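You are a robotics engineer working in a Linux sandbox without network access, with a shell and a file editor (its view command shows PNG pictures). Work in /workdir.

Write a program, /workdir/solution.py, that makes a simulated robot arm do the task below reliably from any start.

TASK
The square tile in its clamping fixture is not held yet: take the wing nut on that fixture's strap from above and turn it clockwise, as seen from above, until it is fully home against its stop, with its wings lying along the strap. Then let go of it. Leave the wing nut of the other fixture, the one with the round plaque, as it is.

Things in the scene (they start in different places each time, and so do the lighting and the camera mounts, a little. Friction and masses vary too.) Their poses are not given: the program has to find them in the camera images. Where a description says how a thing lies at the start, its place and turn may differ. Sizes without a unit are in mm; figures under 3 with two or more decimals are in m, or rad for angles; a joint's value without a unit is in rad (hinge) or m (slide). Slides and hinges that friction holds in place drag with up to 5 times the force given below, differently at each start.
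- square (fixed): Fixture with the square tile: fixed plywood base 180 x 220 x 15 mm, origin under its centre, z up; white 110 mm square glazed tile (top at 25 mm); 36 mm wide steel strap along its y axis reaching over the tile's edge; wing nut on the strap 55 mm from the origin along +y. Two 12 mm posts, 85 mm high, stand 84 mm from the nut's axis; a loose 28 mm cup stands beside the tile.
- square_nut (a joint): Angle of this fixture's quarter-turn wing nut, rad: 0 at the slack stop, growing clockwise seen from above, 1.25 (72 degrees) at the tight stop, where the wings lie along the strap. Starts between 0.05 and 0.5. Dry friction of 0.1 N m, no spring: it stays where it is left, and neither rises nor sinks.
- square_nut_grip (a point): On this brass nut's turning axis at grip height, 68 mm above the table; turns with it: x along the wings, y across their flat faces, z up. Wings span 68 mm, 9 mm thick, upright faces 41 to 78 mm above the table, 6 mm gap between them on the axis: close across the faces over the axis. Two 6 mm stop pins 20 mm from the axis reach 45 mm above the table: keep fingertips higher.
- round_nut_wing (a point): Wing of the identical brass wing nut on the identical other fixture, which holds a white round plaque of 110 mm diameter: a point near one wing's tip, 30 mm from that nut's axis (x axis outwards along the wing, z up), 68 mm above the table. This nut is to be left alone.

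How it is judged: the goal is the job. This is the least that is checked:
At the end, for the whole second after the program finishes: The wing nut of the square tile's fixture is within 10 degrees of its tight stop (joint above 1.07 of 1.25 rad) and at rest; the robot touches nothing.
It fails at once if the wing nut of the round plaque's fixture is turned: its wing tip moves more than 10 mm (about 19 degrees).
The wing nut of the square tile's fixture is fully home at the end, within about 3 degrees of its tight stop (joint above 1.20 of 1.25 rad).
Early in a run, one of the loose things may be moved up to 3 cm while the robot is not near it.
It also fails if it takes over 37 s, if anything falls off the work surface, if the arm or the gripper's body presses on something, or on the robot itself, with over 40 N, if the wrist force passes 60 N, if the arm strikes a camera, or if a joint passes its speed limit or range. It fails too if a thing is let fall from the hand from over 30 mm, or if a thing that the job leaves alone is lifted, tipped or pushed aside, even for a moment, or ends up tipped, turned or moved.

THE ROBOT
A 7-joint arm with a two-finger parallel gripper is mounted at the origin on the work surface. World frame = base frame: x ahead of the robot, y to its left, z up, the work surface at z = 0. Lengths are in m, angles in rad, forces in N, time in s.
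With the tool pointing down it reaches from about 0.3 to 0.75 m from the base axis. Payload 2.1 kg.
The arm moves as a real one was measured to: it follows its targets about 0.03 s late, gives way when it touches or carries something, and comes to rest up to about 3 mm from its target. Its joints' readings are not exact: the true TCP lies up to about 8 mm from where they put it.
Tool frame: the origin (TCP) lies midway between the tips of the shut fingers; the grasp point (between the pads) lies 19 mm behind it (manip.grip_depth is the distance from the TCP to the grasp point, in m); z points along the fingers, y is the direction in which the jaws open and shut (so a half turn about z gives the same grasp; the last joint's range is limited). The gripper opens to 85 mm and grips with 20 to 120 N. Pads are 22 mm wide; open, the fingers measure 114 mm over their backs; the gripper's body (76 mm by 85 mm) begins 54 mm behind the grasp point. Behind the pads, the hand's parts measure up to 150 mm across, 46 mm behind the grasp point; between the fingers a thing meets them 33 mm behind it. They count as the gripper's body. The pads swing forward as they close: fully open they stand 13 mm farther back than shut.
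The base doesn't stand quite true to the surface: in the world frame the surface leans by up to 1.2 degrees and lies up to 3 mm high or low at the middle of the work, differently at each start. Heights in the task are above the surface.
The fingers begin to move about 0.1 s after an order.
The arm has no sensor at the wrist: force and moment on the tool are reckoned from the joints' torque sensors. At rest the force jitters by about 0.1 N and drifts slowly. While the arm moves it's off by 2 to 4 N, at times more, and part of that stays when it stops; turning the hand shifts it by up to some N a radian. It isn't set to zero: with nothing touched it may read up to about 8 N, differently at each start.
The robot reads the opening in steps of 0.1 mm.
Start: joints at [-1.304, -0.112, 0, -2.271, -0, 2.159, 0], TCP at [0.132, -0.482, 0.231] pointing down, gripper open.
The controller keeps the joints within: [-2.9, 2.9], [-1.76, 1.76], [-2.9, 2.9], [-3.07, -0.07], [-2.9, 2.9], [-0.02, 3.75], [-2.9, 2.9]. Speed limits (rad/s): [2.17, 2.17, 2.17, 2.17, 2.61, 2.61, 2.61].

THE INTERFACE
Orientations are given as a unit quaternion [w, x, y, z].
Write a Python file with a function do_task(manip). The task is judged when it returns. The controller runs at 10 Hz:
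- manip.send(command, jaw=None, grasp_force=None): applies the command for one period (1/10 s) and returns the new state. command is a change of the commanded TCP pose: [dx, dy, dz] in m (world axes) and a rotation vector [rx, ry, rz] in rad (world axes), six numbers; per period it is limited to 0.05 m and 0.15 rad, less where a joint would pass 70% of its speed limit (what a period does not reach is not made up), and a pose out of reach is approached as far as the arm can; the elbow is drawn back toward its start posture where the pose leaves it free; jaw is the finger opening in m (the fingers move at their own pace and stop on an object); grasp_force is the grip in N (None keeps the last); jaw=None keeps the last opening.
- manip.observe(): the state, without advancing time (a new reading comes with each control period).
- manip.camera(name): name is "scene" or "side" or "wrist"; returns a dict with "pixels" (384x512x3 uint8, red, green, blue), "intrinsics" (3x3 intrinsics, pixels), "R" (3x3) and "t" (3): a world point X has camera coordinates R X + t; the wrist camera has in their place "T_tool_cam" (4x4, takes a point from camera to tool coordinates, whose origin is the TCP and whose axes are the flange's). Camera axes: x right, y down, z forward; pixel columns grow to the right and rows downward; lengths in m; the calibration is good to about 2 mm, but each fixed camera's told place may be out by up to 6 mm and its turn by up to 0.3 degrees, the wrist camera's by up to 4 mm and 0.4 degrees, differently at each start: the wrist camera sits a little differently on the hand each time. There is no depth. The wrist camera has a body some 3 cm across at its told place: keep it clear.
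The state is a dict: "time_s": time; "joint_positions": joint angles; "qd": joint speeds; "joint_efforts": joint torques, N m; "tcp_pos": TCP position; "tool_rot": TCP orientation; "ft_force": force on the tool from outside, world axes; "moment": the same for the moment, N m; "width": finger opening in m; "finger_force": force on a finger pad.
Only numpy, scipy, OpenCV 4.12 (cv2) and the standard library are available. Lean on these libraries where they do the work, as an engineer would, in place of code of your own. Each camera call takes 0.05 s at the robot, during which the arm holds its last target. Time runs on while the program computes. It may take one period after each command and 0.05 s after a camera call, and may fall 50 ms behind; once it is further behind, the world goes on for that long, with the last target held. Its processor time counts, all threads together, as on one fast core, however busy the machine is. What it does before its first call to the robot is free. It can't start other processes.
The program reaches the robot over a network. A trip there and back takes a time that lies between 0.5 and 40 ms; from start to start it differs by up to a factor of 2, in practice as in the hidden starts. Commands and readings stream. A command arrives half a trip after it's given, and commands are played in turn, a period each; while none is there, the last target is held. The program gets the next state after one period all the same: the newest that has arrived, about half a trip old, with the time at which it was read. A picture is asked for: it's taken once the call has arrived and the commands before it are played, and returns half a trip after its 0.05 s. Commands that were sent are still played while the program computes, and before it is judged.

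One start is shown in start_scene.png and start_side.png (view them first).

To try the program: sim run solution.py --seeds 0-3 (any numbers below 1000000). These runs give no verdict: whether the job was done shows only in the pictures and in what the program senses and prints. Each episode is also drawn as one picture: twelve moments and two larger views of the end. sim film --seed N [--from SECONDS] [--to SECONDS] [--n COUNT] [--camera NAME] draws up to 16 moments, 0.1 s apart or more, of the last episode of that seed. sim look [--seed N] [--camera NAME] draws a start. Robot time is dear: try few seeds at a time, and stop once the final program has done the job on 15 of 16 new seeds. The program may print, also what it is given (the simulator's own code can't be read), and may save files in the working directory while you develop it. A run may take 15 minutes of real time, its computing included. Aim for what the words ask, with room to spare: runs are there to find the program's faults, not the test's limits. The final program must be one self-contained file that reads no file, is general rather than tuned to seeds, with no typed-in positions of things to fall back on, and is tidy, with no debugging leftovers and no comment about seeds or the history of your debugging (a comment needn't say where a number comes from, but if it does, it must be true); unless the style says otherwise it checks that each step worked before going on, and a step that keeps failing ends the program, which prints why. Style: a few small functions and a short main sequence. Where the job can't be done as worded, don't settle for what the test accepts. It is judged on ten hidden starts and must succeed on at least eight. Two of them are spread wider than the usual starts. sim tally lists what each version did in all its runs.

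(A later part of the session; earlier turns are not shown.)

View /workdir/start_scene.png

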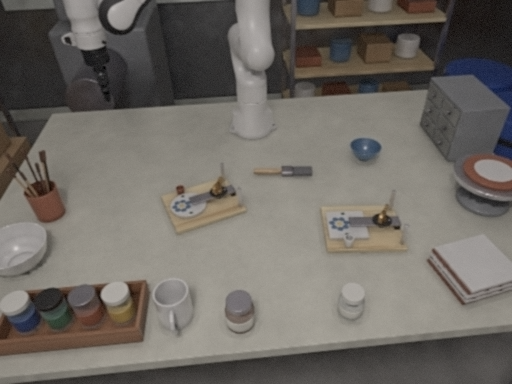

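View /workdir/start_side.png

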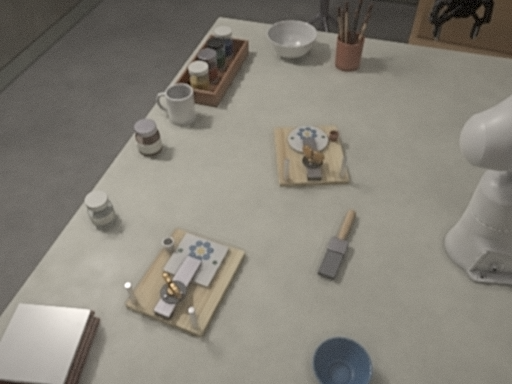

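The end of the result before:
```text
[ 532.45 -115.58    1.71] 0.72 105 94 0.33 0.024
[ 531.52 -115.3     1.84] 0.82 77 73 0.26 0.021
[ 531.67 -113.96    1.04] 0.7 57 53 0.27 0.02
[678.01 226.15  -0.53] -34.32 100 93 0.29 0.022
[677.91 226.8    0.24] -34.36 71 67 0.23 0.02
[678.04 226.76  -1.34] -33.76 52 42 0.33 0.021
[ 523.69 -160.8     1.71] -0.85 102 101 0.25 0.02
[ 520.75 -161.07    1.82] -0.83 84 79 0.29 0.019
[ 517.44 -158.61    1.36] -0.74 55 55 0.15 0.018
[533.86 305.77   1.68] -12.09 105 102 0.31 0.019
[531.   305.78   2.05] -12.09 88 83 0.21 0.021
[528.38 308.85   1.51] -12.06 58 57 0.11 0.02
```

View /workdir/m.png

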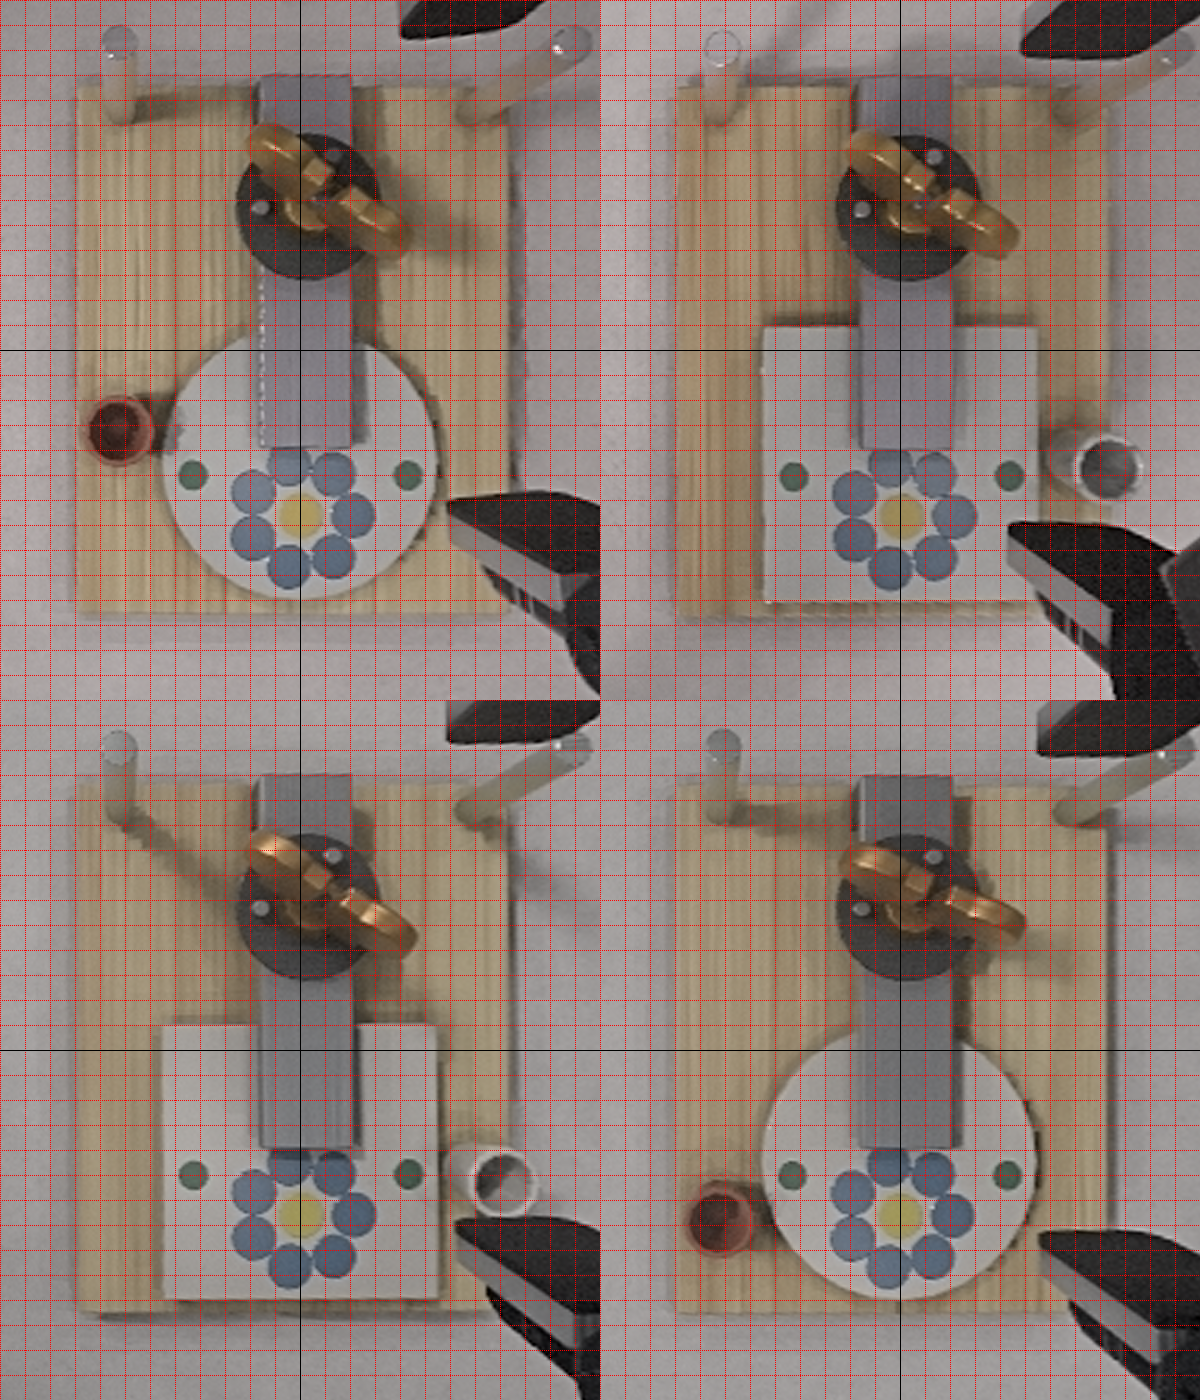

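```bash
cd /workdir; cat > solution.py <<'E'
"""Turn the wing nut of the square tile's fixture clockwise against its stop.

The fixed cameras find both fixtures. The wrist camera tells square from round
and measures the nut. The hand turns the nut until it feels the stop, lets go,
and the wrist camera checks that the wings lie along the strap.

A fixture's pose is [x, y, z, yaw]. The hand's yaw is the heading of its x axis.
Units are m, rad, N and s.
"""
from collections import namedtuple

import cv2
import numpy as np
from scipy.ndimage import gaussian_filter1d, map_coordinates
from scipy.optimize import least_squares
from scipy.spatial.transform import Rotation

# The fixture, in its own frame.
BASE_HALF_X, BASE_HALF_Y, BASE_TOP = 0.090, 0.110, 0.015
TILE_HALF, TILE_Y, TILE_TOP = 0.055, -0.045, 0.025
STRAP_HALF = 0.018
NUT = np.array([0.0, 0.055, 0.0])
WING_SPAN, WING_THICKNESS, WING_HEIGHT = 0.068, 0.009, 0.066
NUT_TRAVEL = 1.25

# Heights of the TCP above the table. The nut's stop pins reach 0.045.
SURVEY_HEIGHT, HOVER_HEIGHT, GRIP_HEIGHT = 0.160, 0.115, 0.056

PERIOD = 0.1
MIN_RADIUS = 0.38            # travel keeps this far from the base axis
JAW_OPEN, JAW_READY = 0.085, 0.040
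GRIP_FORCE = 70.0
FORCE_DEADBAND, FORCE_LIMIT, BUMP_FORCE = 4.0, 35.0, 15.0
COMPLIANCE = 1e-4            # m per period and N beyond the deadband
STOP_TORQUE = 0.7            # N m above the running torque
OVERTRAVEL = 0.25            # most that the hand is sent past the expected stop
HOME_TOLERANCE = np.radians(2.0)
ATTEMPTS = 3
TIME_LIMIT, ATTEMPT_TIME = 37.0, 11.0
UP = np.array([0.0, 0.0, 1.0])

View = namedtuple("View", "warmth brightness projection")


class StepFailed(Exception):
    """A step did not have the result that it should have."""


# ---------------------------------------------------------------- geometry

def wrap(angle, period=2 * np.pi):
    return (angle + period / 2) % period - period / 2


def rot_z(angle):
    return Rotation.from_rotvec(angle * UP).as_matrix()


def bearing(vector):
    return np.arctan2(vector[1], vector[0])


def to_world(pose, points):
    return points @ rot_z(pose[3]).T + pose[:3]


def tool_matrix(state):
    return Rotation.from_quat(np.roll(state["tool_rot"], -1)).as_matrix()


def hand_yaw(state):
    """The hand's yaw, unwrapped to match the range of the last joint."""
    outward = bearing(state["tcp_pos"])
    return outward + wrap(bearing(tool_matrix(state)[:, 0]) - outward)


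def home_yaw(pose):
    """Of the two hand yaws along the strap, the one that leaves the last joint most room."""
    ideal = bearing(pose) - NUT_TRAVEL / 2
    return ideal + wrap(pose[3] + np.pi / 2 - ideal, np.pi)


# ------------------------------------------------------------------ vision

def look(manip, name):
    """Take a picture. Its warmth is low on grey things, higher on wood, highest on brass."""
    shot = manip.camera(name)
    if name == "wrist":
        state = manip.observe()
        tool = np.eye(4)
        tool[:3, :3], tool[:3, 3] = tool_matrix(state), state["tcp_pos"]
        extrinsics = np.linalg.inv(tool @ shot["T_tool_cam"])[:3]
    else:
        extrinsics = np.c_[shot["R"], shot["t"]]
    red, green, blue = cv2.split(np.asarray(shot["pixels"], np.float32))
    total = red + green + blue
    return View((red - blue) / (total + 30), total / np.median(total),
                shot["intrinsics"] @ extrinsics)


def project(view, pose, points):
    rays = to_world(pose, points) @ view.projection[:, :3].T + view.projection[:, 3]
    return rays[..., :2] / rays[..., 2:]


def sample(image, pixels, outside=0.0):
    return map_coordinates(image, [pixels[..., 1], pixels[..., 0]], order=1, cval=outside)


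def level_grid(xs, ys, z):
    x, y = np.meshgrid(xs, ys)
    return np.dstack([x, y, np.full_like(x, z)])


def bare_wood(points, square):
    """Which points of a fixture show wood from above."""
    x, y = np.abs(points[..., 0]), points[..., 1]
    from_tile = np.maximum(x, np.abs(y - TILE_Y)) if square else np.hypot(x, y - TILE_Y)
    strap = (x < STRAP_HALF) & (y > TILE_Y)
    return (x < BASE_HALF_X) & (np.abs(y) < BASE_HALF_Y) & (from_tile > TILE_HALF) & ~strap


def wood_warmth(view, pose):
    points = level_grid(np.linspace(-0.08, 0.08, 30), np.linspace(-0.1, 0.1, 30), BASE_TOP)
    return np.median(sample(view.warmth, project(view, pose, points[bare_wood(points, True)])))


def squareness(view, pose):
    """About 1 if the tile has corners, about 0 if wood shows where they would be."""
    corners = level_grid([-1.0, 1.0], [-1.0, 1.0], 0.0).reshape(-1, 3)
    patch = level_grid(*[np.linspace(-0.003, 0.003, 4)] * 2, 0.0).reshape(-1, 1, 3)
    patch = patch + [0.0, TILE_Y, TILE_TOP]
    glaze, corner = (np.median(sample(view.warmth, project(view, pose, patch + corners * out)))
                     for out in (0.55 * TILE_HALF, 0.86 * TILE_HALF))
    wood = wood_warmth(view, pose)
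    return (wood - corner) / max(wood - glaze, 0.02)


def find_fixtures(views, cell=0.005, margin=32):
    """Rough poses of the fixtures, by matching their wood pattern to a map of the table."""
    table = level_grid(np.arange(0.1, 0.95, cell), np.arange(-0.7, 0.7, cell), BASE_TOP)
    maps = [sample(cv2.GaussianBlur(view.warmth, (0, 0), 0.7),
                   project(view, np.zeros(4), table), np.nan) for view in views]
    maps = np.ma.masked_invalid([np.clip(m - np.nanmedian(m), 0.0, 0.12) for m in maps])
    wood = maps.mean(axis=0).filled(0.0).astype(np.float32)
    window = level_grid(*[np.arange(-margin, margin + 1) * cell] * 2, 0.0)
    yaws = np.radians(np.arange(-180, 180, 5))
    scores = []
    for yaw in yaws:
        points = window @ rot_z(yaw)
        pattern = bare_wood(points, True).astype(np.float32) + bare_wood(points, False)
        pattern = cv2.GaussianBlur(pattern, (0, 0), 0.7)
        scores.append(cv2.matchTemplate(wood, pattern, cv2.TM_CCOEFF_NORMED))
    best, best_yaw = np.max(scores, axis=0), yaws[np.argmax(scores, axis=0)]
    poses = []
    for _ in range(2):
        _, score, _, (col, row) = cv2.minMaxLoc(best)
        if score > 0.6:
            poses.append(np.r_[table[row + margin, col + margin, :2], 0.0, best_yaw[row, col]])
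        cv2.circle(best, (col, row), margin, -1.0, cv2.FILLED)
    return poses


def base_outline():
    """Points on the base's top edge, and their outward normals."""
    points, normals = [], []
    for side in (-1.0, 1.0):
        for along in np.linspace(-0.9, 0.9, 30):
            points += [(side * BASE_HALF_X, along * BASE_HALF_Y, BASE_TOP),
                       (along * BASE_HALF_X, side * BASE_HALF_Y, BASE_TOP)]
            normals += [(side, 0.0, 0.0), (0.0, side, 0.0)]
    return np.array(points), np.array(normals)


def find_edges(view, pose, reach):
    """Outline points in view, the pixels near them where the wood ends, and the edge normals."""
    points, normals = base_outline()
    offsets, spacing = np.linspace(-reach, reach, 81, retstep=True)
    lines = project(view, pose, points[:, None] + offsets[:, None] * normals[:, None])
    per_mm = 0.001 / spacing
    drop = -per_mm * gaussian_filter1d(sample(view.warmth, lines), per_mm, order=1, mode="nearest")
    clear_of_hand = sample(view.brightness, lines).min(axis=1) > 0.35
    seen = clear_of_hand & (drop.max(axis=1) > 0.005)
    pixels = lines[np.arange(len(points)), drop.argmax(axis=1)]
    along = project(view, pose, points + np.cross(normals, 0.001 * UP)) - project(view, pose, points)
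    across = along[:, ::-1] * [1, -1] / np.linalg.norm(along, axis=1, keepdims=True)
    return points[seen], pixels[seen], across[seen]


def fit_fixture(view, pose):
    """Refine a fixture's pose, height included, by fitting the outline of its base."""
    def misfit(trial, points, pixels, across):
        return ((project(view, trial, points) - pixels) * across).sum(axis=1)

    for reach, loss in ((0.025, "soft_l1"), (0.008, "cauchy"), (0.005, "cauchy")):
        edges = find_edges(view, pose, reach)
        if len(edges[0]) < 20:
            raise StepFailed("the fixture's outline is not in view")
        fit = least_squares(misfit, pose, args=edges, loss=loss, f_scale=0.7, x_scale=[1, 1, 1, 10])
        pose = fit.x
    if np.count_nonzero(np.abs(fit.fun) < 1.5) < 35:
        raise StepFailed("the fixture's outline does not match the picture")
    return pose


def turn_to_go(view, pose, cell=0.0005):
    """The clockwise turn that would lay the wings along the strap."""
    area = level_grid(*[np.arange(-0.048, 0.048, cell)] * 2, WING_HEIGHT) + NUT
    warmth = cv2.GaussianBlur(sample(view.warmth, project(view, pose, area)), (0, 0), 1.5)
    wing_share = WING_SPAN * WING_THICKNESS / (warmth.size * cell ** 2)
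    brass = np.quantile(warmth, 1 - wing_share / 2)
    mask = (warmth > (brass + wood_warmth(view, pose)) / 2).astype(np.uint8)
    mask = cv2.morphologyEx(mask, cv2.MORPH_CLOSE,
                            cv2.getStructuringElement(cv2.MORPH_ELLIPSE, (15, 15)))
    blobs, _ = cv2.findContours(mask, cv2.RETR_EXTERNAL, cv2.CHAIN_APPROX_NONE)
    if not blobs:
        raise StepFailed("the wing nut is not in view")
    blob = max(blobs, key=cv2.contourArea)
    moments = cv2.moments(blob)
    heading = np.arctan2(2 * moments["mu11"], moments["mu20"] - moments["mu02"]) / 2
    span = np.ptp(blob[:, 0] @ [np.cos(heading), np.sin(heading)]) * cell
    from_middle = wrap(heading - np.pi / 2 - NUT_TRAVEL / 2, np.pi)
    if abs(span - WING_SPAN) > 0.015 or abs(from_middle) > NUT_TRAVEL / 2 + 0.15:
        raise StepFailed("the wings could not be made out")
    return from_middle + NUT_TRAVEL / 2


# ------------------------------------------------------------------ motion

def hold(manip, periods, **hand):
    for _ in range(periods):
        state = manip.send(np.zeros(6), **hand)
    return state


def move(manip, target, yaw, speed=0.3, jaw=None):
    """Move smoothly to a pose with the hand pointing down; stop if it meets something."""
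    state = manip.observe()
    start, rest_force = np.array(state["tcp_pos"]), np.array(state["ft_force"])
    turn = yaw - hand_yaw(state)
    duration = max(1.5 * np.linalg.norm(target - start) / speed, 1.3 * abs(turn), 0.4)
    phase = np.linspace(0, 1, int(np.ceil(duration / PERIOD)) + 1)
    progress = phase ** 2 * (3 - 2 * phase)
    path = start + np.outer(progress, target - start)
    radius = np.linalg.norm(path[:, :2], axis=1)
    path[:, :2] *= np.maximum(1, min(MIN_RADIUS, radius[0], radius[-1]) / radius)[:, None]
    for shift, share in zip(np.diff(path, axis=0), np.diff(progress)):
        state = manip.send(np.r_[shift, share * turn * UP], jaw=jaw)
        if shift[2] < 0 and state["ft_force"][2] - rest_force[2] > BUMP_FORCE:
            raise StepFailed("the hand met something on its way down")
    state = hold(manip, 3)
    if np.linalg.norm(target - state["tcp_pos"]) > 0.01 or abs(yaw - hand_yaw(state)) > 0.05:
        raise StepFailed("the arm did not reach its target")


def comply(manip, rest_force, turn=0.0, **hand):
    """One period of turning clockwise while giving way to the force from the nut."""
    force = manip.observe()["ft_force"] - rest_force
    size = np.linalg.norm(force)
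    if size > FORCE_LIMIT:
        raise StepFailed(f"the nut pushes back with {size:.0f} N")
    shift = COMPLIANCE * force * (1 - FORCE_DEADBAND / max(size, FORCE_DEADBAND))
    return manip.send(np.r_[shift, -turn * UP], **hand)


# ------------------------------------------------------------------- steps

def find_square_fixture(manip):
    """Visit the fixtures, the likelier first; return the square one's pose and home yaw."""
    views = [look(manip, name) for name in ("scene", "side")]
    poses = find_fixtures(views)
    for pose in sorted(poses, key=lambda p: -sum(squareness(view, p) for view in views)):
        home = home_yaw(pose)
        move(manip, to_world(pose, NUT / 2 + SURVEY_HEIGHT * UP), home + np.pi / 2)
        view = look(manip, "wrist")
        fitted = fit_fixture(view, pose)
        if squareness(view, fitted) > 0.6:
            return fitted, home + fitted[3] - pose[3]
    raise StepFailed("no fixture with a square tile was seen")


def locate_nut(manip, pose, home):
    """Where the nut's axis meets the table.

    The error of the camera's mount turns with the hand, so two pictures a
    quarter turn apart separate it from the nut's place.
    """
    above = to_world(pose, NUT / 2 + SURVEY_HEIGHT * UP)
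    equations, sightings = [], []
    for yaw in (home + np.pi / 2, home):
        move(manip, above, yaw)
        sightings.append(to_world(fit_fixture(look(manip, "wrist"), pose), NUT))
        equations.append(np.c_[np.eye(2), rot_z(yaw)[:2, :2]])
    sightings = np.array(sightings)
    place, mount_error = np.split(np.linalg.solve(np.vstack(equations), sightings[:, :2].ravel()), 2)
    if np.linalg.norm(mount_error) > 0.012 or np.ptp(sightings[:, 2]) > 0.006:
        raise StepFailed("two pictures disagree about the nut's place")
    return np.r_[place, sightings[:, 2].mean()]


def measure_nut(manip, pose):
    view = look(manip, "wrist")
    return turn_to_go(view, fit_fixture(view, pose))


def grip_wings(manip, rest_force):
    """Close gently on the wings, then firmly."""
    for jaw in np.linspace(0.025, 0.0, 6):
        comply(manip, rest_force, jaw=jaw, grasp_force=20.0)
    for _ in range(5):
        state = comply(manip, rest_force, grasp_force=GRIP_FORCE)
    if abs(state["width"] - WING_THICKNESS) > 0.005:
        raise StepFailed(f"the jaws closed to {1000 * state['width']:.1f} mm, not on the wings")


def turn_to_stop(manip, home, rest_force, slow_zone=0.15):
    """Turn briskly to near the expected stop, then creep on until the torque rises."""
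    brisk = max(hand_yaw(manip.observe()) - home - slow_zone, 0.0)
    periods = max(int(np.ceil(brisk / 0.05)), 1)
    running = np.median([comply(manip, rest_force, brisk / periods)["moment"][2]
                         for _ in range(periods)])
    creep = 0.015
    for _ in range(int((hand_yaw(manip.observe()) - home + OVERTRAVEL) / creep)):
        if comply(manip, rest_force, creep)["moment"][2] - running > STOP_TORQUE:
            return
    raise StepFailed("the stop was not felt")


def tighten(manip, pose, nut, home):
    """Take the nut, turn it home, let go, and check the result from above."""
    yaw = home + measure_nut(manip, pose)
    hover = nut + HOVER_HEIGHT * UP
    move(manip, hover, yaw, jaw=JAW_READY)
    try:
        move(manip, nut + GRIP_HEIGHT * UP, yaw, speed=0.07)
        rest_force = np.array(manip.observe()["ft_force"])
        grip_wings(manip, rest_force)
        turn_to_stop(manip, home, rest_force)
    finally:
        state = hold(manip, 6, jaw=JAW_READY)
        move(manip, hover, hand_yaw(state), speed=0.15)
        move(manip, to_world(pose, NUT / 2 + SURVEY_HEIGHT * UP), home, jaw=JAW_OPEN)
    left = measure_nut(manip, pose)
    if left > HOME_TOLERANCE:
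        raise StepFailed(f"the nut is {np.degrees(left):.1f} degrees short of home")
    return left


def attempt(step, manip, *args):
    """Run a step, and again if it fails, while there is time."""
    for _ in range(ATTEMPTS):
        if manip.observe()["time_s"] > TIME_LIMIT - ATTEMPT_TIME:
            raise StepFailed(f"no time is left for {step.__name__}")
        try:
            return step(manip, *args)
        except StepFailed as reason:
            print(f"{step.__name__}: {reason}")
    raise StepFailed(f"{step.__name__} failed {ATTEMPTS} times")


def do_task(manip):
    try:
        pose, home = attempt(find_square_fixture, manip)
        nut = attempt(locate_nut, manip, pose, home)
        left = attempt(tighten, manip, pose, nut, home)
    except StepFailed as reason:
        print(f"Gave up: {reason}.")
    else:
        print(f"The nut is at its stop, its wings {np.degrees(left):.1f} degrees off the strap.")
E
cat > wrap.txt <<'E'

import pickle
_do=do_task
class Rec:
    def __init__(s,m): s.m=m; s.log=[]; s.cams=[]
    def observe(s): return s.m.observe()
    def send(s,c,**k):
        st=s.m.send(c,**k); s.log.append((TAG[0],np.array(c),k,st)); return st
    def camera(s,n):
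        c=s.m.camera(n); s.cams.append((n,c,s.m.observe())); return c
TAG=['']
def _tr(name,show):
    f=globals()[name]
    def g(*a,**k):
        old=TAG[0];TAG[0]=name
        try: r=f(*a,**k)
        finally: TAG[0]=old
        if show: print(name,r)
        return r
    g.__name__=name; globals()[name]=g
for n in('squareness','fit_fixture','turn_to_go','locate_nut','find_square_fixture'):_tr(n,True)
for n in('move','grip_wings','turn_to_stop'):_tr(n,False)
def do_task(manip):
    np.set_printoptions(precision=4,suppress=True)
    r=Rec(manip)
    try:_do(r)
    finally:
        f='data/r_%.5f.pkl'%r.cams[0][1]['t'][0];print(f);pickle.dump((r.log,r.cams),open(f,'wb'))
E
cat > t6.py <<'E'
from solution import *
import pickle,glob,time
np.set_printoptions(precision=4,suppress=True,linewidth=150)
class M:
    def __init__(s,c):s.c=c
    def camera(s,n):return s.c
    def observe(s):return s.c['state']
for f in sorted(glob.glob('data/[cg]_*')):
    d=pickle.load(open(f,'rb'));t=time.process_time()
    vs=[look(M(d[n]),n) for n in('scene','side')];ps=sorted(find_fixtures(vs),key=lambda p:p[1])
    print([(p,[round(float(squareness(v,p)),2) for v in vs]) for p in ps],time.process_time()-t)
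    for c in d.get('views',[]):
        t=time.process_time();v=look(M(c),'wrist');p=fit_fixture(v,ps[c['i']]);print('  ',p,squareness(v,p),turn_to_go(v,p),time.process_time()-t)
E
python3 t6.py
```

```text
[(array([ 0.53  , -0.165 ,  0.    ,  0.0873]), [0.09, 0.24]), (array([ 0.64  ,  0.19  ,  0.    , -0.6109]), [0.78, 0.9])] 0.07711673900000005
   [ 0.5331 -0.1706  0.0017  0.0121] -0.019325338 0.9894667310017611 0.01512810600000003
   [ 0.5323 -0.1703  0.0018  0.014 ] -0.04261365 0.9587208799906555 0.012651704999999902
   [ 0.5323 -0.169   0.001   0.012 ] 0.45249903 0.8946740176655816 0.012472325000000062
   [ 0.647   0.1807 -0.0005 -0.5988] 0.9758946 1.0347274131729614 0.012279744999999842
   [ 0.6469  0.1814  0.0002 -0.5996] 0.9885559 0.9985907122595581 0.013117355000000108
   [ 0.6475  0.181  -0.0014 -0.5887] 0.9972021 0.9345570807854893 0.012470694999999976
[(array([ 0.52 , -0.205,  0.   ,  0.   ]), [0.72, 0.89]), (array([ 0.515 ,  0.26  ,  0.    , -0.1745]), [-0.07, -0.05])] 0.06163757399999992
   [ 0.5229 -0.2158  0.0017 -0.0147] 0.9776111 1.0301144595094516 0.013237535000000022
   [ 0.5199 -0.2161  0.0018 -0.0146] 0.9940533 0.9817855870880696 0.013402394999999956
   [ 0.5167 -0.2136  0.0013 -0.013 ] 1.0974382 0.9539733959043759 0.012423334999999813
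   [ 0.5224  0.252   0.0017 -0.2109] -0.14158905 1.2032514638263354 0.01306755500000012
   [ 0.5195  0.252   0.002  -0.2112] -0.05656268 1.1455467689113314 0.01313677499999999
   [ 0.5169  0.2551  0.0015 -0.2107] 0.5993758 1.144987054208892 0.012954574999999968
[(array([ 0.565 , -0.175 ,  0.    ,  0.0873]), [0.01, 0.4]), (array([0.55  , 0.265 , 0.    , 0.0873]), [0.75, 0.85])] 0.06541632500000016
[(array([ 0.52 , -0.205,  0.   ,  0.   ]), [0.72, 0.89]), (array([ 0.515 ,  0.26  ,  0.    , -0.1745]), [-0.07, -0.05])] 0.06423090500000006
```

```bash
cd /workdir; python3 - <<'E'
s=open('solution.py').read()
a=s.index("    blobs, _ = cv2.findContours"); b=s.index("    from_middle =")
s=s[:a]+'''    count, labels, stats, _ = cv2.connectedComponentsWithStats(mask)
    if count < 2:
        raise StepFailed("the wing nut is not in view")
    blob = area[labels == 1 + stats[1:, cv2.CC_STAT_AREA].argmax(), :2]
    along = blob @ np.linalg.eigh(np.cov(blob.T))[1][:, -1]
    span = np.ptp(along)
    share = (along - along.min()) / span
    heading = bearing(blob[share > 0.8].mean(axis=0) - blob[share < 0.2].mean(axis=0))
'''+s[b:]
a=s.index("def wood_warmth"); b=s.index("def find_fixtures")
s=s[:a]+'''def median_warmth(view, pose, points):
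    """Median over those of the points that the black fingers do not hide."""
    pixels = project(view, pose, points)
    seen = sample(view.brightness, pixels) > FINGER_BRIGHTNESS
    return np.median(sample(view.warmth, pixels)[seen]) if seen.any() else np.nan


def wood_warmth(view, pose):
    points = level_grid(np.linspace(-0.08, 0.08, 30), np.linspace(-0.1, 0.1, 30), BASE_TOP)
    return median_warmth(view, pose, points[bare_wood(points, True)])


def squareness(view, pose):
    """About 1 if the tile has corners, about 0 if wood shows there or they are out of view."""
    corners = level_grid([-1.0, 1.0], [-1.0, 1.0], 0.0).reshape(-1, 3) * TILE_HALF
    patch = level_grid(*[np.linspace(-0.003, 0.003, 4)] * 2, TILE_TOP).reshape(-1, 1, 3)
    patch[..., 1] += TILE_Y
    glaze = median_warmth(view, pose, patch + 0.55 * corners)
    corner = median_warmth(view, pose, patch + 0.86 * corners)
    wood = wood_warmth(view, pose)
    return np.nan_to_num((wood - corner) / max(wood - glaze, 0.02))


'''+s[b:]
s=s.replace("min(axis=1) > 0.35","min(axis=1) > FINGER_BRIGHTNESS").replace("PERIOD = 0.1\n","FINGER_BRIGHTNESS = 0.35     # the fingers are darker than this share of a picture's median\nPERIOD = 0.1\n")
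open('solution.py','w').write(s)
E
python3 t6.py; cat solution.py wrap.txt > dev.py; sim run dev.py --seeds 1
cat > lg.py <<'E'
from solution import *
import pickle,sys
np.set_printoptions(precision=1,suppress=True,linewidth=170)
log,cams=pickle.load(open(sys.argv[1],'rb'));cy=hand_yaw(cams[0][2]);cp=np.array(cams[0][2]['tcp_pos'])
for tag,c,k,s in log:
    cy+=c[5];cp=cp+c[:3]
    if s['tcp_pos'][2]<.085: print(f"{s['time_s']:.1f} {tag[:5]:5s} yaw {hand_yaw(s):.3f} lag {hand_yaw(s)-cy:.3f} Mz {s['moment'][2]:.2f} w {s['width']*1e3:.1f} ff {s['finger_force']:.0f} F",s['ft_force'],s['tcp_pos']*1e3,(s['tcp_pos']-cp)*1e3)
E
python3 lg.py data/r_-0.08840.pkl
```

```text
[(array([ 0.53  , -0.165 ,  0.    ,  0.0873]), [0.09, 0.24]), (array([ 0.64  ,  0.19  ,  0.    , -0.6109]), [0.78, 0.9])] 0.066581326
   [ 0.5331 -0.1706  0.0017  0.0121] -0.017844502 0.9680899861665018 0.01666885600000001
   [ 0.5323 -0.1703  0.0018  0.014 ] -0.037531707 0.9286766985539447 0.013796084999999958
   [ 0.5323 -0.169   0.001   0.012 ] -0.027784368 0.9227734484050396 0.013854735000000007
   [ 0.647   0.1807 -0.0005 -0.5988] 0.9760136 1.0121709821743448 0.013354424999999948
   [ 0.6469  0.1814  0.0002 -0.5996] 0.98637754 0.9844693794142678 0.014068065000000018
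   [ 0.6475  0.181  -0.0014 -0.5887] 0.99167544 0.9742681079402469 0.013634395000000188
[(array([ 0.52 , -0.205,  0.   ,  0.   ]), [0.72, 0.89]), (array([ 0.515 ,  0.26  ,  0.    , -0.1745]), [-0.08, -0.05])] 0.06207357400000002
   [ 0.5229 -0.2158  0.0017 -0.0147] 0.9776407 1.0077149825776863 0.013530818
   [ 0.5199 -0.2161  0.0018 -0.0146] 0.9937955 0.9785143478133667 0.013484407999999837
   [ 0.5167 -0.2136  0.0013 -0.013 ] 0.98245674 0.9924378568689272 0.01260110400000003
   [ 0.5224  0.252   0.0017 -0.2109] -0.1410464 1.1660876365257336 0.013395625000000022
   [ 0.5195  0.252   0.002  -0.2112] -0.15683231 1.1446893437944663 0.013156804999999938
   [ 0.5169  0.2551  0.0015 -0.2107] -0.053688988 1.1647420406472078 0.013289885000000057
[(array([ 0.565 , -0.175 ,  0.    ,  0.0873]), [0.01, 0.4]), (array([0.55  , 0.265 , 0.    , 0.0873]), [0.75, 0.85])] 0.06259666399999997
[(array([ 0.52 , -0.205,  0.   ,  0.   ]), [0.72, 0.89]), (array([ 0.515 ,  0.26  ,  0.    , -0.1745]), [-0.08, -0.05])] 0.06176109399999996
seed 1: ran (17.34 s, 0.09 s of it while the program computed)
  peaks (forces smoothed over 0.04 s; joint_speed as a share of its limit): {'wrist_N': 3.98, 'joint_speed': 0.42}
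  printed:
    squareness -0.081112325
    squareness -0.049769446
    squareness 0.7225081
    squareness 0.88777125
    fit_fixture [ 0.5227 -0.2157  0.0018 -0.0137]
    squareness 0.97663134
    find_square_fixture (array([ 0.5227, -0.2157,  0.0018, -0.0137]), np.float64(-1.5845157956271234))
    fit_fixture [ 0.5225 -0.2162  0.0017 -0.0148]
    fit_fixture [ 0.5171 -0.2142  0.0022 -0.0098]
    locate_nut [ 0.5215 -0.1574  0.0019]
    fit_fixture [ 0.5171 -0.2142  0.0023 -0.0106]
    turn_to_go 0.9735897986530548
    fit_fixture [ 0.5173 -0.2146  0.0024 -0.0108]
    turn_to_go -0.006624908656787332
    The nut is at its stop, its wings -0.4 degrees off the strap.
    data/r_-0.08840.pkl
seed 1 drawn, picture: /workdir/pics/film_5_1.png
1 run
8.8 move  yaw -0.612 lag -0.003 Mz 0.23 w 40.0 ff 0 F [2.4 1.5 0.7] [ 521.  -156.8   80.8] [-0.7 -0.2  3.4]
8.9 move  yaw -0.612 lag -0.003 Mz 0.08 w 40.0 ff 0 F [0.7 0.6 1.5] [ 521.1 -156.8   74.2] [-0.6 -0.2  3.1]
9.0 move  yaw -0.612 lag -0.003 Mz 0.10 w 40.0 ff 0 F [ 1.2  0.6 -0.1] [ 521.3 -156.8   68.4] [-0.5 -0.2  2.7]
9.1 move  yaw -0.612 lag -0.003 Mz 0.14 w 40.0 ff 0 F [ 2.1 -0.1  0.9] [ 521.4 -156.8   63.5] [-0.5 -0.2  2.1]
9.2 move  yaw -0.612 lag -0.003 Mz 0.10 w 40.0 ff 0 F [ 1.6 -0.4  1.1] [ 521.5 -156.9   59.9] [-0.4 -0.3  1.4]
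9.3 move  yaw -0.612 lag -0.003 Mz 0.12 w 40.0 ff 0 F [1.4 1.1 0. ] [ 521.5 -157.    58. ] [-0.3 -0.3  0.5]
9.4 move  yaw -0.611 lag -0.003 Mz 0.15 w 40.0 ff 0 F [1.3 1.3 0.9] [ 521.6 -157.1   57.8] [-0.3 -0.4  0.3]
9.5 move  yaw -0.611 lag -0.003 Mz 0.14 w 40.0 ff 0 F [1.4 1.1 0.5] [ 521.6 -157.2   57.8] [-0.3 -0.5  0.3]
9.6 move  yaw -0.611 lag -0.002 Mz 0.15 w 40.0 ff 0 F [1.5 1.  0.8] [ 521.6 -157.3   57.8] [-0.3 -0.6  0.2]
9.7 grip_ yaw -0.611 lag -0.002 Mz 0.18 w 40.0 ff 0 F [1.5 1.4 0.9] [ 521.5 -157.4   57.8] [-0.3 -0.7  0.2]
9.8 grip_ yaw -0.611 lag -0.002 Mz 0.15 w 29.2 ff 0 F [1.4 1.4 1.4] [ 521.5 -157.4   57.8] [-0.3 -0.8  0.2]
9.9 grip_ yaw -0.611 lag -0.002 Mz 0.13 w 20.1 ff 0 F [0.9 1.  0.9] [ 521.5 -157.5   57.8] [-0.4 -0.8  0.2]
10.0 grip_ yaw -0.611 lag -0.002 Mz 0.10 w 15.0 ff 0 F [0.8 1.  0.6] [ 521.5 -157.6   57.7] [-0.4 -0.9  0.2]
10.1 grip_ yaw -0.610 lag -0.002 Mz 0.11 w 10.0 ff 0 F [1.  1.1 0.7] [ 521.5 -157.6   57.7] [-0.4 -1.   0.2]
10.2 grip_ yaw -0.612 lag -0.003 Mz -0.12 w 8.5 ff 22 F [0.9 1.2 2. ] [ 521.5 -157.6   57.8] [-0.4 -1.   0.3]
10.3 grip_ yaw -0.613 lag -0.004 Mz -0.20 w 7.3 ff 75 F [0.9 0.7 1.8] [ 521.5 -157.6   58. ] [-0.4 -1.   0.4]
10.4 grip_ yaw -0.613 lag -0.004 Mz -0.18 w 7.3 ff 75 F [0.7 0.7 1.8] [ 521.5 -157.6   57.9] [-0.4 -1.   0.4]
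10.5 grip_ yaw -0.613 lag -0.004 Mz -0.16 w 7.3 ff 75 F [0.8 0.8 2. ] [ 521.5 -157.6   57.9] [-0.4 -1.   0.4]
10.6 grip_ yaw -0.613 lag -0.004 Mz -0.13 w 7.3 ff 75 F [0.7 0.9 2.2] [ 521.5 -157.7   57.9] [-0.4 -1.   0.4]
10.7 grip_ yaw -0.613 lag -0.005 Mz -0.12 w 7.3 ff 75 F [0.8 0.9 2.5] [ 521.5 -157.6   57.9] [-0.4 -1.   0.4]
10.8 turn_ yaw -0.635 lag 0.022 Mz 0.55 w 7.3 ff 75 F [0.7 0.9 2.7] [ 521.5 -157.7   57.9] [-0.4 -1.   0.4]
10.9 turn_ yaw -0.683 lag 0.022 Mz 0.62 w 7.3 ff 75 F [1.4 1.2 3. ] [ 521.5 -157.7   57.9] [-0.4 -1.   0.4]
11.0 turn_ yaw -0.731 lag 0.022 Mz 0.59 w 7.3 ff 75 F [0.7 1.4 3. ] [ 521.5 -157.7   57.9] [-0.4 -1.   0.4]
11.1 turn_ yaw -0.780 lag 0.022 Mz 0.59 w 7.3 ff 75 F [1.1 0.7 2.5] [ 521.5 -157.7   57.9] [-0.4 -1.   0.4]
11.2 turn_ yaw -0.828 lag 0.022 Mz 0.53 w 7.3 ff 75 F [ 0.9 -0.3  3.9] [ 521.5 -157.7   58. ] [-0.4 -1.   0.4]
11.3 turn_ yaw -0.876 lag 0.022 Mz 0.51 w 7.3 ff 75 F [0.2 0.  1.8] [ 521.5 -157.7   58. ] [-0.4 -1.   0.4]
11.4 turn_ yaw -0.925 lag 0.022 Mz 0.61 w 7.3 ff 75 F [1.4 0.3 2.6] [ 521.5 -157.7   58. ] [-0.4 -1.   0.4]
11.5 turn_ yaw -0.973 lag 0.022 Mz 0.55 w 7.3 ff 75 F [ 1.1 -0.4  1.6] [ 521.5 -157.7   58. ] [-0.4 -1.   0.4]
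11.6 turn_ yaw -1.021 lag 0.022 Mz 0.57 w 7.3 ff 75 F [ 1.  -0.1  0.1] [ 521.5 -157.7   58. ] [-0.4 -1.   0.5]
11.7 turn_ yaw -1.070 lag 0.022 Mz 0.45 w 7.3 ff 74 F [ 0.5 -1.7 -0.4] [ 521.5 -157.7   58. ] [-0.4 -1.   0.5]
11.8 turn_ yaw -1.118 lag 0.022 Mz 0.50 w 7.3 ff 74 F [ 1.  -0.1 -1.3] [ 521.4 -157.7   58. ] [-0.4 -1.   0.5]
11.9 turn_ yaw -1.166 lag 0.022 Mz 0.47 w 7.3 ff 74 F [ 0.8 -1.8 -0.8] [ 521.4 -157.7   58. ] [-0.4 -1.   0.5]
12.0 turn_ yaw -1.214 lag 0.022 Mz 0.51 w 7.3 ff 74 F [ 1.2 -1.4 -0. ] [ 521.4 -157.7   58. ] [-0.4 -1.   0.5]
12.1 turn_ yaw -1.263 lag 0.022 Mz 0.48 w 7.3 ff 74 F [ 0.7 -2.2  0.7] [ 521.4 -157.7   58. ] [-0.4 -1.   0.5]
12.2 turn_ yaw -1.311 lag 0.022 Mz 0.51 w 7.3 ff 74 F [ 0.7 -0.9 -1.1] [ 521.4 -157.7   58. ] [-0.5 -1.   0.5]
12.3 turn_ yaw -1.359 lag 0.022 Mz 0.45 w 7.3 ff 74 F [ 0.  -1.3  0.3] [ 521.4 -157.7   58. ] [-0.5 -1.   0.5]
12.4 turn_ yaw -1.408 lag 0.022 Mz 0.42 w 7.3 ff 74 F [-0.7 -1.4 -0.5] [ 521.4 -157.7   58. ] [-0.5 -1.1  0.5]
12.5 turn_ yaw -1.435 lag 0.010 Mz 0.42 w 7.3 ff 74 F [-0.4 -1.4  1.4] [ 521.4 -157.7   58. ] [-0.5 -1.   0.5]
12.6 turn_ yaw -1.449 lag 0.011 Mz 0.41 w 7.3 ff 74 F [-0.5 -1.1  1.2] [ 521.4 -157.7   58. ] [-0.5 -1.   0.5]
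12.7 turn_ yaw -1.464 lag 0.011 Mz 0.39 w 7.3 ff 74 F [-0.9 -0.6  1.6] [ 521.4 -157.7   58. ] [-0.5 -1.   0.5]
12.8 turn_ yaw -1.479 lag 0.011 Mz 0.33 w 7.3 ff 74 F [-1.9 -1.5  0.7] [ 521.4 -157.7   58. ] [-0.5 -1.   0.5]
12.9 turn_ yaw -1.494 lag 0.011 Mz 0.44 w 7.3 ff 74 F [-0.7 -1.2  0.3] [ 521.4 -157.7   58. ] [-0.5 -1.   0.5]
13.0 turn_ yaw -1.509 lag 0.011 Mz 0.46 w 7.3 ff 74 F [-0.5 -1.7  0.3] [ 521.4 -157.7   58. ] [-0.5 -1.   0.5]
13.1 turn_ yaw -1.524 lag 0.011 Mz 0.45 w 7.3 ff 74 F [-0.7 -2.1  1. ] [ 521.4 -157.7   58. ] [-0.5 -1.   0.5]
13.2 turn_ yaw -1.539 lag 0.011 Mz 0.43 w 7.3 ff 75 F [-1.4 -2.4  0.9] [ 521.4 -157.7   58. ] [-0.5 -1.   0.5]
13.3 turn_ yaw -1.555 lag 0.011 Mz 0.45 w 7.3 ff 75 F [-0.8 -1.4  1.1] [ 521.4 -157.7   58. ] [-0.4 -1.   0.5]
13.4 turn_ yaw -1.570 lag 0.010 Mz 0.49 w 7.3 ff 75 F [-0.4 -2.1  1.5] [ 521.4 -157.7   58. ] [-0.4 -1.   0.5]
13.5 turn_ yaw -1.585 lag 0.010 Mz 0.47 w 7.3 ff 75 F [-0.6 -1.2  1.9] [ 521.4 -157.7   58. ] [-0.4 -1.   0.5]
13.6 turn_ yaw -1.599 lag 0.011 Mz 0.66 w 7.3 ff 75 F [-0.8 -1.9  1. ] [ 521.4 -157.7   58. ] [-0.4 -1.   0.5]
13.7 turn_ yaw -1.610 lag 0.015 Mz 1.00 w 7.3 ff 75 F [-0.5 -1.8  0.9] [ 521.4 -157.7   58. ] [-0.5 -1.   0.5]
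13.8 turn_ yaw -1.621 lag 0.019 Mz 1.30 w 7.3 ff 77 F [-0.5 -1.5 -0.4] [ 521.4 -157.7   58. ] [-0.4 -1.   0.5]
13.9       yaw -1.625 lag 0.015 Mz 1.34 w 7.3 ff 78 F [-0.6 -1.7  0.5] [ 521.4 -157.7   58. ] [-0.4 -0.9  0.4]
14.0       yaw -1.642 lag -0.002 Mz -0.05 w 18.1 ff 0 F [-1.2 -1.6 -0.1] [ 521.2 -157.5   57.5] [-0.6 -0.8 -0. ]
14.1       yaw -1.642 lag -0.002 Mz -0.01 w 33.0 ff 0 F [-0.9 -2.   0.6] [ 521.5 -157.1   57.6] [-0.4 -0.4  0. ]
14.2       yaw -1.642 lag -0.002 Mz -0.00 w 40.0 ff 0 F [-0.6 -2.   0.3] [ 521.5 -156.9   57.5] [-0.3 -0.2  0. ]
14.3       yaw -1.641 lag -0.001 Mz 0.01 w 40.0 ff 0 F [-0.5 -1.8  0.3] [ 521.5 -157.1   57.5] [-0.4 -0.3 -0. ]
14.4       yaw -1.641 lag -0.001 Mz -0.04 w 40.0 ff 0 F [-1.2 -1.9  0. ] [ 521.4 -157.1   57.5] [-0.4 -0.4 -0. ]
14.5 move  yaw -1.641 lag -0.001 Mz -0.04 w 40.0 ff 0 F [-1.3 -1.9 -1.7] [ 521.9 -157.3   58.2] [ 0.1 -0.6 -3.7]
14.6 move  yaw -1.641 lag -0.000 Mz 0.03 w 40.0 ff 0 F [-0.6 -2.3 -3.8] [ 523.  -157.6   64.1] [ 1.2 -0.9 -8.8]
14.7 move  yaw -1.641 lag -0.001 Mz -0.01 w 40.0 ff 0 F [-0.7 -2.3 -2.8] [ 523.3 -157.7   78.6] [ 1.5 -0.9 -8.7]
```

View /workdir/pics/film_5_1.png

```bash
cd /workdir; sim film --seed 1 --from 8 --to 17.3 --n 12 --camera wrist
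```

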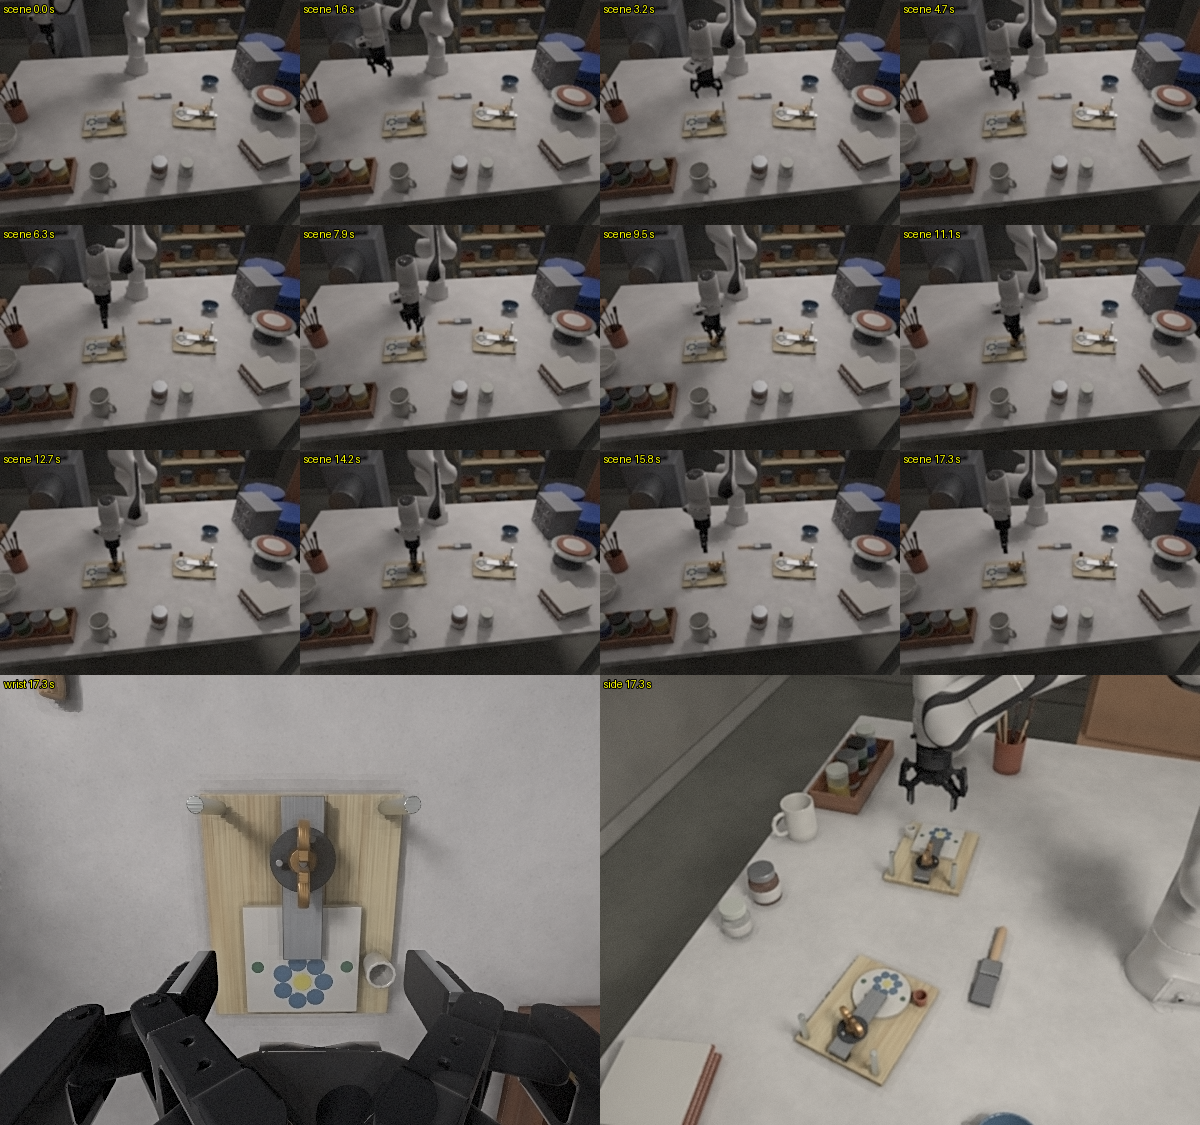

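```text
picture: /workdir/pics/part_0_1.png
```

```bash
cd /workdir; python3 - <<'E'
s=open('solution.py').read()
a=s.index("def turn_to_stop"); b=s.index("def tighten")
s=s[:a]+'''def turn_to_stop(manip, home, unloaded):
    """Turn clockwise until the torque rises, slowly near the expected stop."""
    to_go = hand_yaw(manip.observe()) - home
    while to_go > -OVERTRAVEL:
        turn = PERIOD * (TURN_SPEED if to_go > CREEP_ZONE else CREEP_SPEED)
        state = comply(manip, unloaded, turn)
        if state["moment"][2] - unloaded["moment"][2] > STOP_TORQUE:
            return
        to_go -= turn
    raise StepFailed("the stop was not felt")


'''+s[b:]
s=s.replace('''rest_force = np.array(manip.observe()["ft_force"])
        grip_wings(manip, rest_force)
        turn_to_stop(manip, home, rest_force)''','''unloaded = deepcopy(manip.observe())
        grip_wings(manip, unloaded)
        turn_to_stop(manip, home, unloaded)''')
s=s.replace("comply(manip, rest_force","comply(manip, unloaded").replace("grip_wings(manip, rest_force","grip_wings(manip, unloaded").replace('manip.observe()["ft_force"] - rest_force','np.subtract(manip.observe()["ft_force"], unloaded["ft_force"])')
s=s.replace("from collections import namedtuple\n","from collections import namedtuple\nfrom copy import deepcopy\n")
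s=s.replace("STOP_TORQUE = 0.7            # N m above the running torque\n","STOP_TORQUE = 1.1            # N m; the nut's friction is at most 0.5\nTURN_SPEED, CREEP_SPEED, CREEP_ZONE = 0.5, 0.15, 0.15\n")
s=s.replace("37.0, 11.0","37.0, 14.0")
open('solution.py','w').write(s)
E
cat solution.py wrap.txt > dev.py; sim run dev.py --seeds 4,6,7
cat > sm.py <<'E'
from solution import *
import pickle,glob
for f in sorted(glob.glob('data/r_*')):
    log,cams=pickle.load(open(f,'rb'))
    i=[k for k,l in enumerate(log) if l[0]=='grip_wings'][0];u=log[i-1][3]
    T=[l[3] for l in log if l[0]=='turn_to_stop']
    print(f,'w',T[0]['width'],T[-1]['width'],'q7',max(abs(l[3]['joint_positions'][6]) for l in log).round(2),'shift',((T[-1]['tcp_pos']-u['tcp_pos'])*1e3).round(1))
    print('  ',' '.join('%.2f'%(s['moment'][2]-u['moment'][2]) for s in T))
E
python3 sm.py
```

```text
seed 4: ran (19.73 s, 0.08 s of it while the program computed)
  peaks (forces smoothed over 0.04 s; joint_speed as a share of its limit): {'wrist_N': 4.48, 'joint_speed': 0.41}
  printed:
    squareness 0.77617985
    squareness 0.90458524
    squareness 0.087401144
    squareness 0.23989421
    fit_fixture [ 0.648   0.1818 -0.0006 -0.5949]
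    squareness 0.9863647
    find_square_fixture (array([ 0.648 ,  0.1818, -0.0006, -0.5949]), np.float64(0.9759442887471116))
    fit_fixture [ 0.6485  0.1813 -0.0001 -0.5951]
    fit_fixture [ 0.6488  0.1811 -0.0005 -0.5987]
    locate_nut [ 0.6794  0.2265 -0.0003]
    fit_fixture [ 0.6488  0.181  -0.0005 -0.5975]
    turn_to_go 0.9878019093372892
    fit_fixture [ 0.6497  0.1812  0.001  -0.5981]
    turn_to_go -0.011199998004831846
    The nut is at its stop, its wings -0.6 degrees off the strap.
    data/r_-0.07928.pkl
seed 6: ran (19.03 s, 0.09 s of it while the program computed)
  peaks (forces smoothed over 0.04 s; joint_speed as a share of its limit): {'wrist_N': 6.05, 'joint_speed': 0.42}
  printed:
    squareness 0.05249764
    squareness 0.2002641
    squareness 0.74591285
    squareness 0.9436272
    fit_fixture [ 0.496   0.2661  0.0064 -0.0293]
    squareness 0.9839275
    find_square_fixture (array([ 0.496 ,  0.2661,  0.0064, -0.0293]), np.float64(-1.6001458630360332))
    fit_fixture [ 0.4964  0.2661  0.0064 -0.0304]
    fit_fixture [ 0.4957  0.2652  0.0069 -0.0296]
    locate_nut [0.4972 0.321  0.0067]
    fit_fixture [ 0.4956  0.2652  0.0069 -0.031 ]
    turn_to_go 0.9420565794020561
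    fit_fixture [ 0.4962  0.2654  0.0078 -0.0311]
    turn_to_go 0.005709357722543995
    The nut is at its stop, its wings 0.3 degrees off the strap.
    data/r_-0.07944.pkl
seed 7: ran (17.56 s, 0.09 s of it while the program computed)
  peaks (forces smoothed over 0.04 s; joint_speed as a share of its limit): {'wrist_N': 6.68, 'joint_speed': 0.43}
  printed:
    squareness -0.012838567
    squareness -0.060205493
    squareness 0.742203
    squareness 0.895305
    fit_fixture [ 0.4572 -0.0658  0.0003 -0.0654]
    squareness 0.990548
    find_square_fixture (array([ 0.4572, -0.0658,  0.0003, -0.0654]), np.float64(-1.636193422101353))
    fit_fixture [ 0.4573 -0.0658  0.0007 -0.0682]
    fit_fixture [ 0.4543 -0.0662  0.0003 -0.066 ]
    locate_nut [ 0.4593 -0.0096  0.0005]
    fit_fixture [ 0.4544 -0.0661  0.0004 -0.0663]
    turn_to_go 0.9922976479920287
    fit_fixture [ 0.4546 -0.0657  0.0004 -0.0666]
    turn_to_go 0.012083527124455262
    The nut is at its stop, its wings 0.7 degrees off the strap.
    data/r_-0.06284.pkl
seed 4 drawn, picture: /workdir/pics/film_8_4.png
seed 6 drawn, picture: /workdir/pics/film_8_6.png
seed 7 drawn, picture: /workdir/pics/film_8_7.png
3 run
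data/r_-0.06284.pkl w 0.007412 0.007412 q7 1.66 shift [ 0.  -1.1  0. ]
   0.36 0.36 0.31 0.26 0.35 0.27 0.35 0.34 0.33 0.35 0.26 0.26 0.38 0.24 0.29 0.36 0.43 0.39 0.41 0.32 0.33 0.36 0.34 0.31 0.37 0.32 0.32 0.43 0.82 1.20
data/r_-0.07928.pkl w 0.007521000000000001 0.007521000000000001 q7 2.19 shift [-0.6 -0.4  0.1]
   0.49 0.46 0.44 0.44 0.49 0.40 0.42 0.43 0.39 0.43 0.45 0.43 0.43 0.42 0.43 0.40 0.39 0.41 0.38 0.39 0.41 0.37 0.36 0.40 0.37 0.38 0.33 0.53 0.91 1.16
data/r_-0.07944.pkl w 0.0073030000000000005 0.0073030000000000005 q7 2.21 shift [-0.1 -0.6  0.1]
   0.03 0.20 -0.22 -0.01 0.16 0.07 0.30 0.12 0.22 0.43 0.30 0.28 0.37 0.29 0.26 0.32 0.30 0.10 0.33 0.44 0.39 0.35 0.30 0.23 0.35 0.37 0.66 0.94 1.26
data/r_-0.08840.pkl w 0.0073030000000000005 0.0073030000000000005 q7 1.33 shift [-0.2 -0.4  0.2]
   0.40 0.47 0.44 0.43 0.38 0.36 0.46 0.39 0.42 0.30 0.34 0.32 0.36 0.33 0.36 0.29 0.27 0.27 0.26 0.23 0.17 0.28 0.31 0.30 0.28 0.30 0.34 0.32 0.51 0.85 1.14
```

```bash
cd /workdir; sed 's/key=lambda p: -sum/key=lambda p: sum/' solution.py > fault.py; cat >> fault.py <<'E'
_t=turn_to_stop;_n=[0]
def turn_to_stop(manip,home,unloaded):
    _n[0]+=1
    if _n[0]>1: return _t(manip,home,unloaded)
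    while hand_yaw(manip.observe())-home>.13: comply(manip,unloaded,.05)
E
cat wrap.txt >> fault.py; sim run fault.py --seeds 0; awk 'length>100' solution.py; python3 -m pyflakes solution.py
```

```text
seed 0: ran (25.85 s, 0.08 s of it while the program computed)
  peaks (forces smoothed over 0.04 s; joint_speed as a share of its limit): {'wrist_N': 6.17, 'joint_speed': 0.42}
  printed:
    squareness 0.7451779
    squareness 0.8528451
    squareness 0.010810139
    squareness 0.3962624
    fit_fixture [ 0.5733 -0.1821  0.0031  0.0928]
    squareness -0.076132685
    fit_fixture [0.5616 0.2568 0.0088 0.1   ]
    squareness 0.9830781
    find_square_fixture (array([0.5616, 0.2568, 0.0088, 0.1   ]), np.float64(-1.4707619833582468))
    fit_fixture [0.562  0.256  0.009  0.0983]
    fit_fixture [0.5592 0.2547 0.0086 0.0977]
    locate_nut [0.5546 0.3115 0.0088]
    fit_fixture [0.5592 0.2547 0.0087 0.0981]
    turn_to_go 0.902099353238798
    fit_fixture [0.5597 0.2547 0.0095 0.0978]
    turn_to_go 0.11491226086814854
    tighten: the nut is 6.6 degrees short of home
    fit_fixture [0.5594 0.2547 0.0085 0.1007]
    turn_to_go 0.11073524157462722
    fit_fixture [0.5598 0.2547 0.0093 0.0995]
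    turn_to_go 0.004774904780739719
    The nut is at its stop, its wings 0.3 degrees off the strap.
    data/r_-0.06368.pkl
seed 0 drawn, picture: /workdir/pics/film_9_0.png
1 run
    along = project(view, pose, points + np.cross(normals, 0.001 * UP)) - project(view, pose, points)
    place, mount_error = np.split(np.linalg.solve(np.vstack(equations), sightings[:, :2].ravel()), 2)
```

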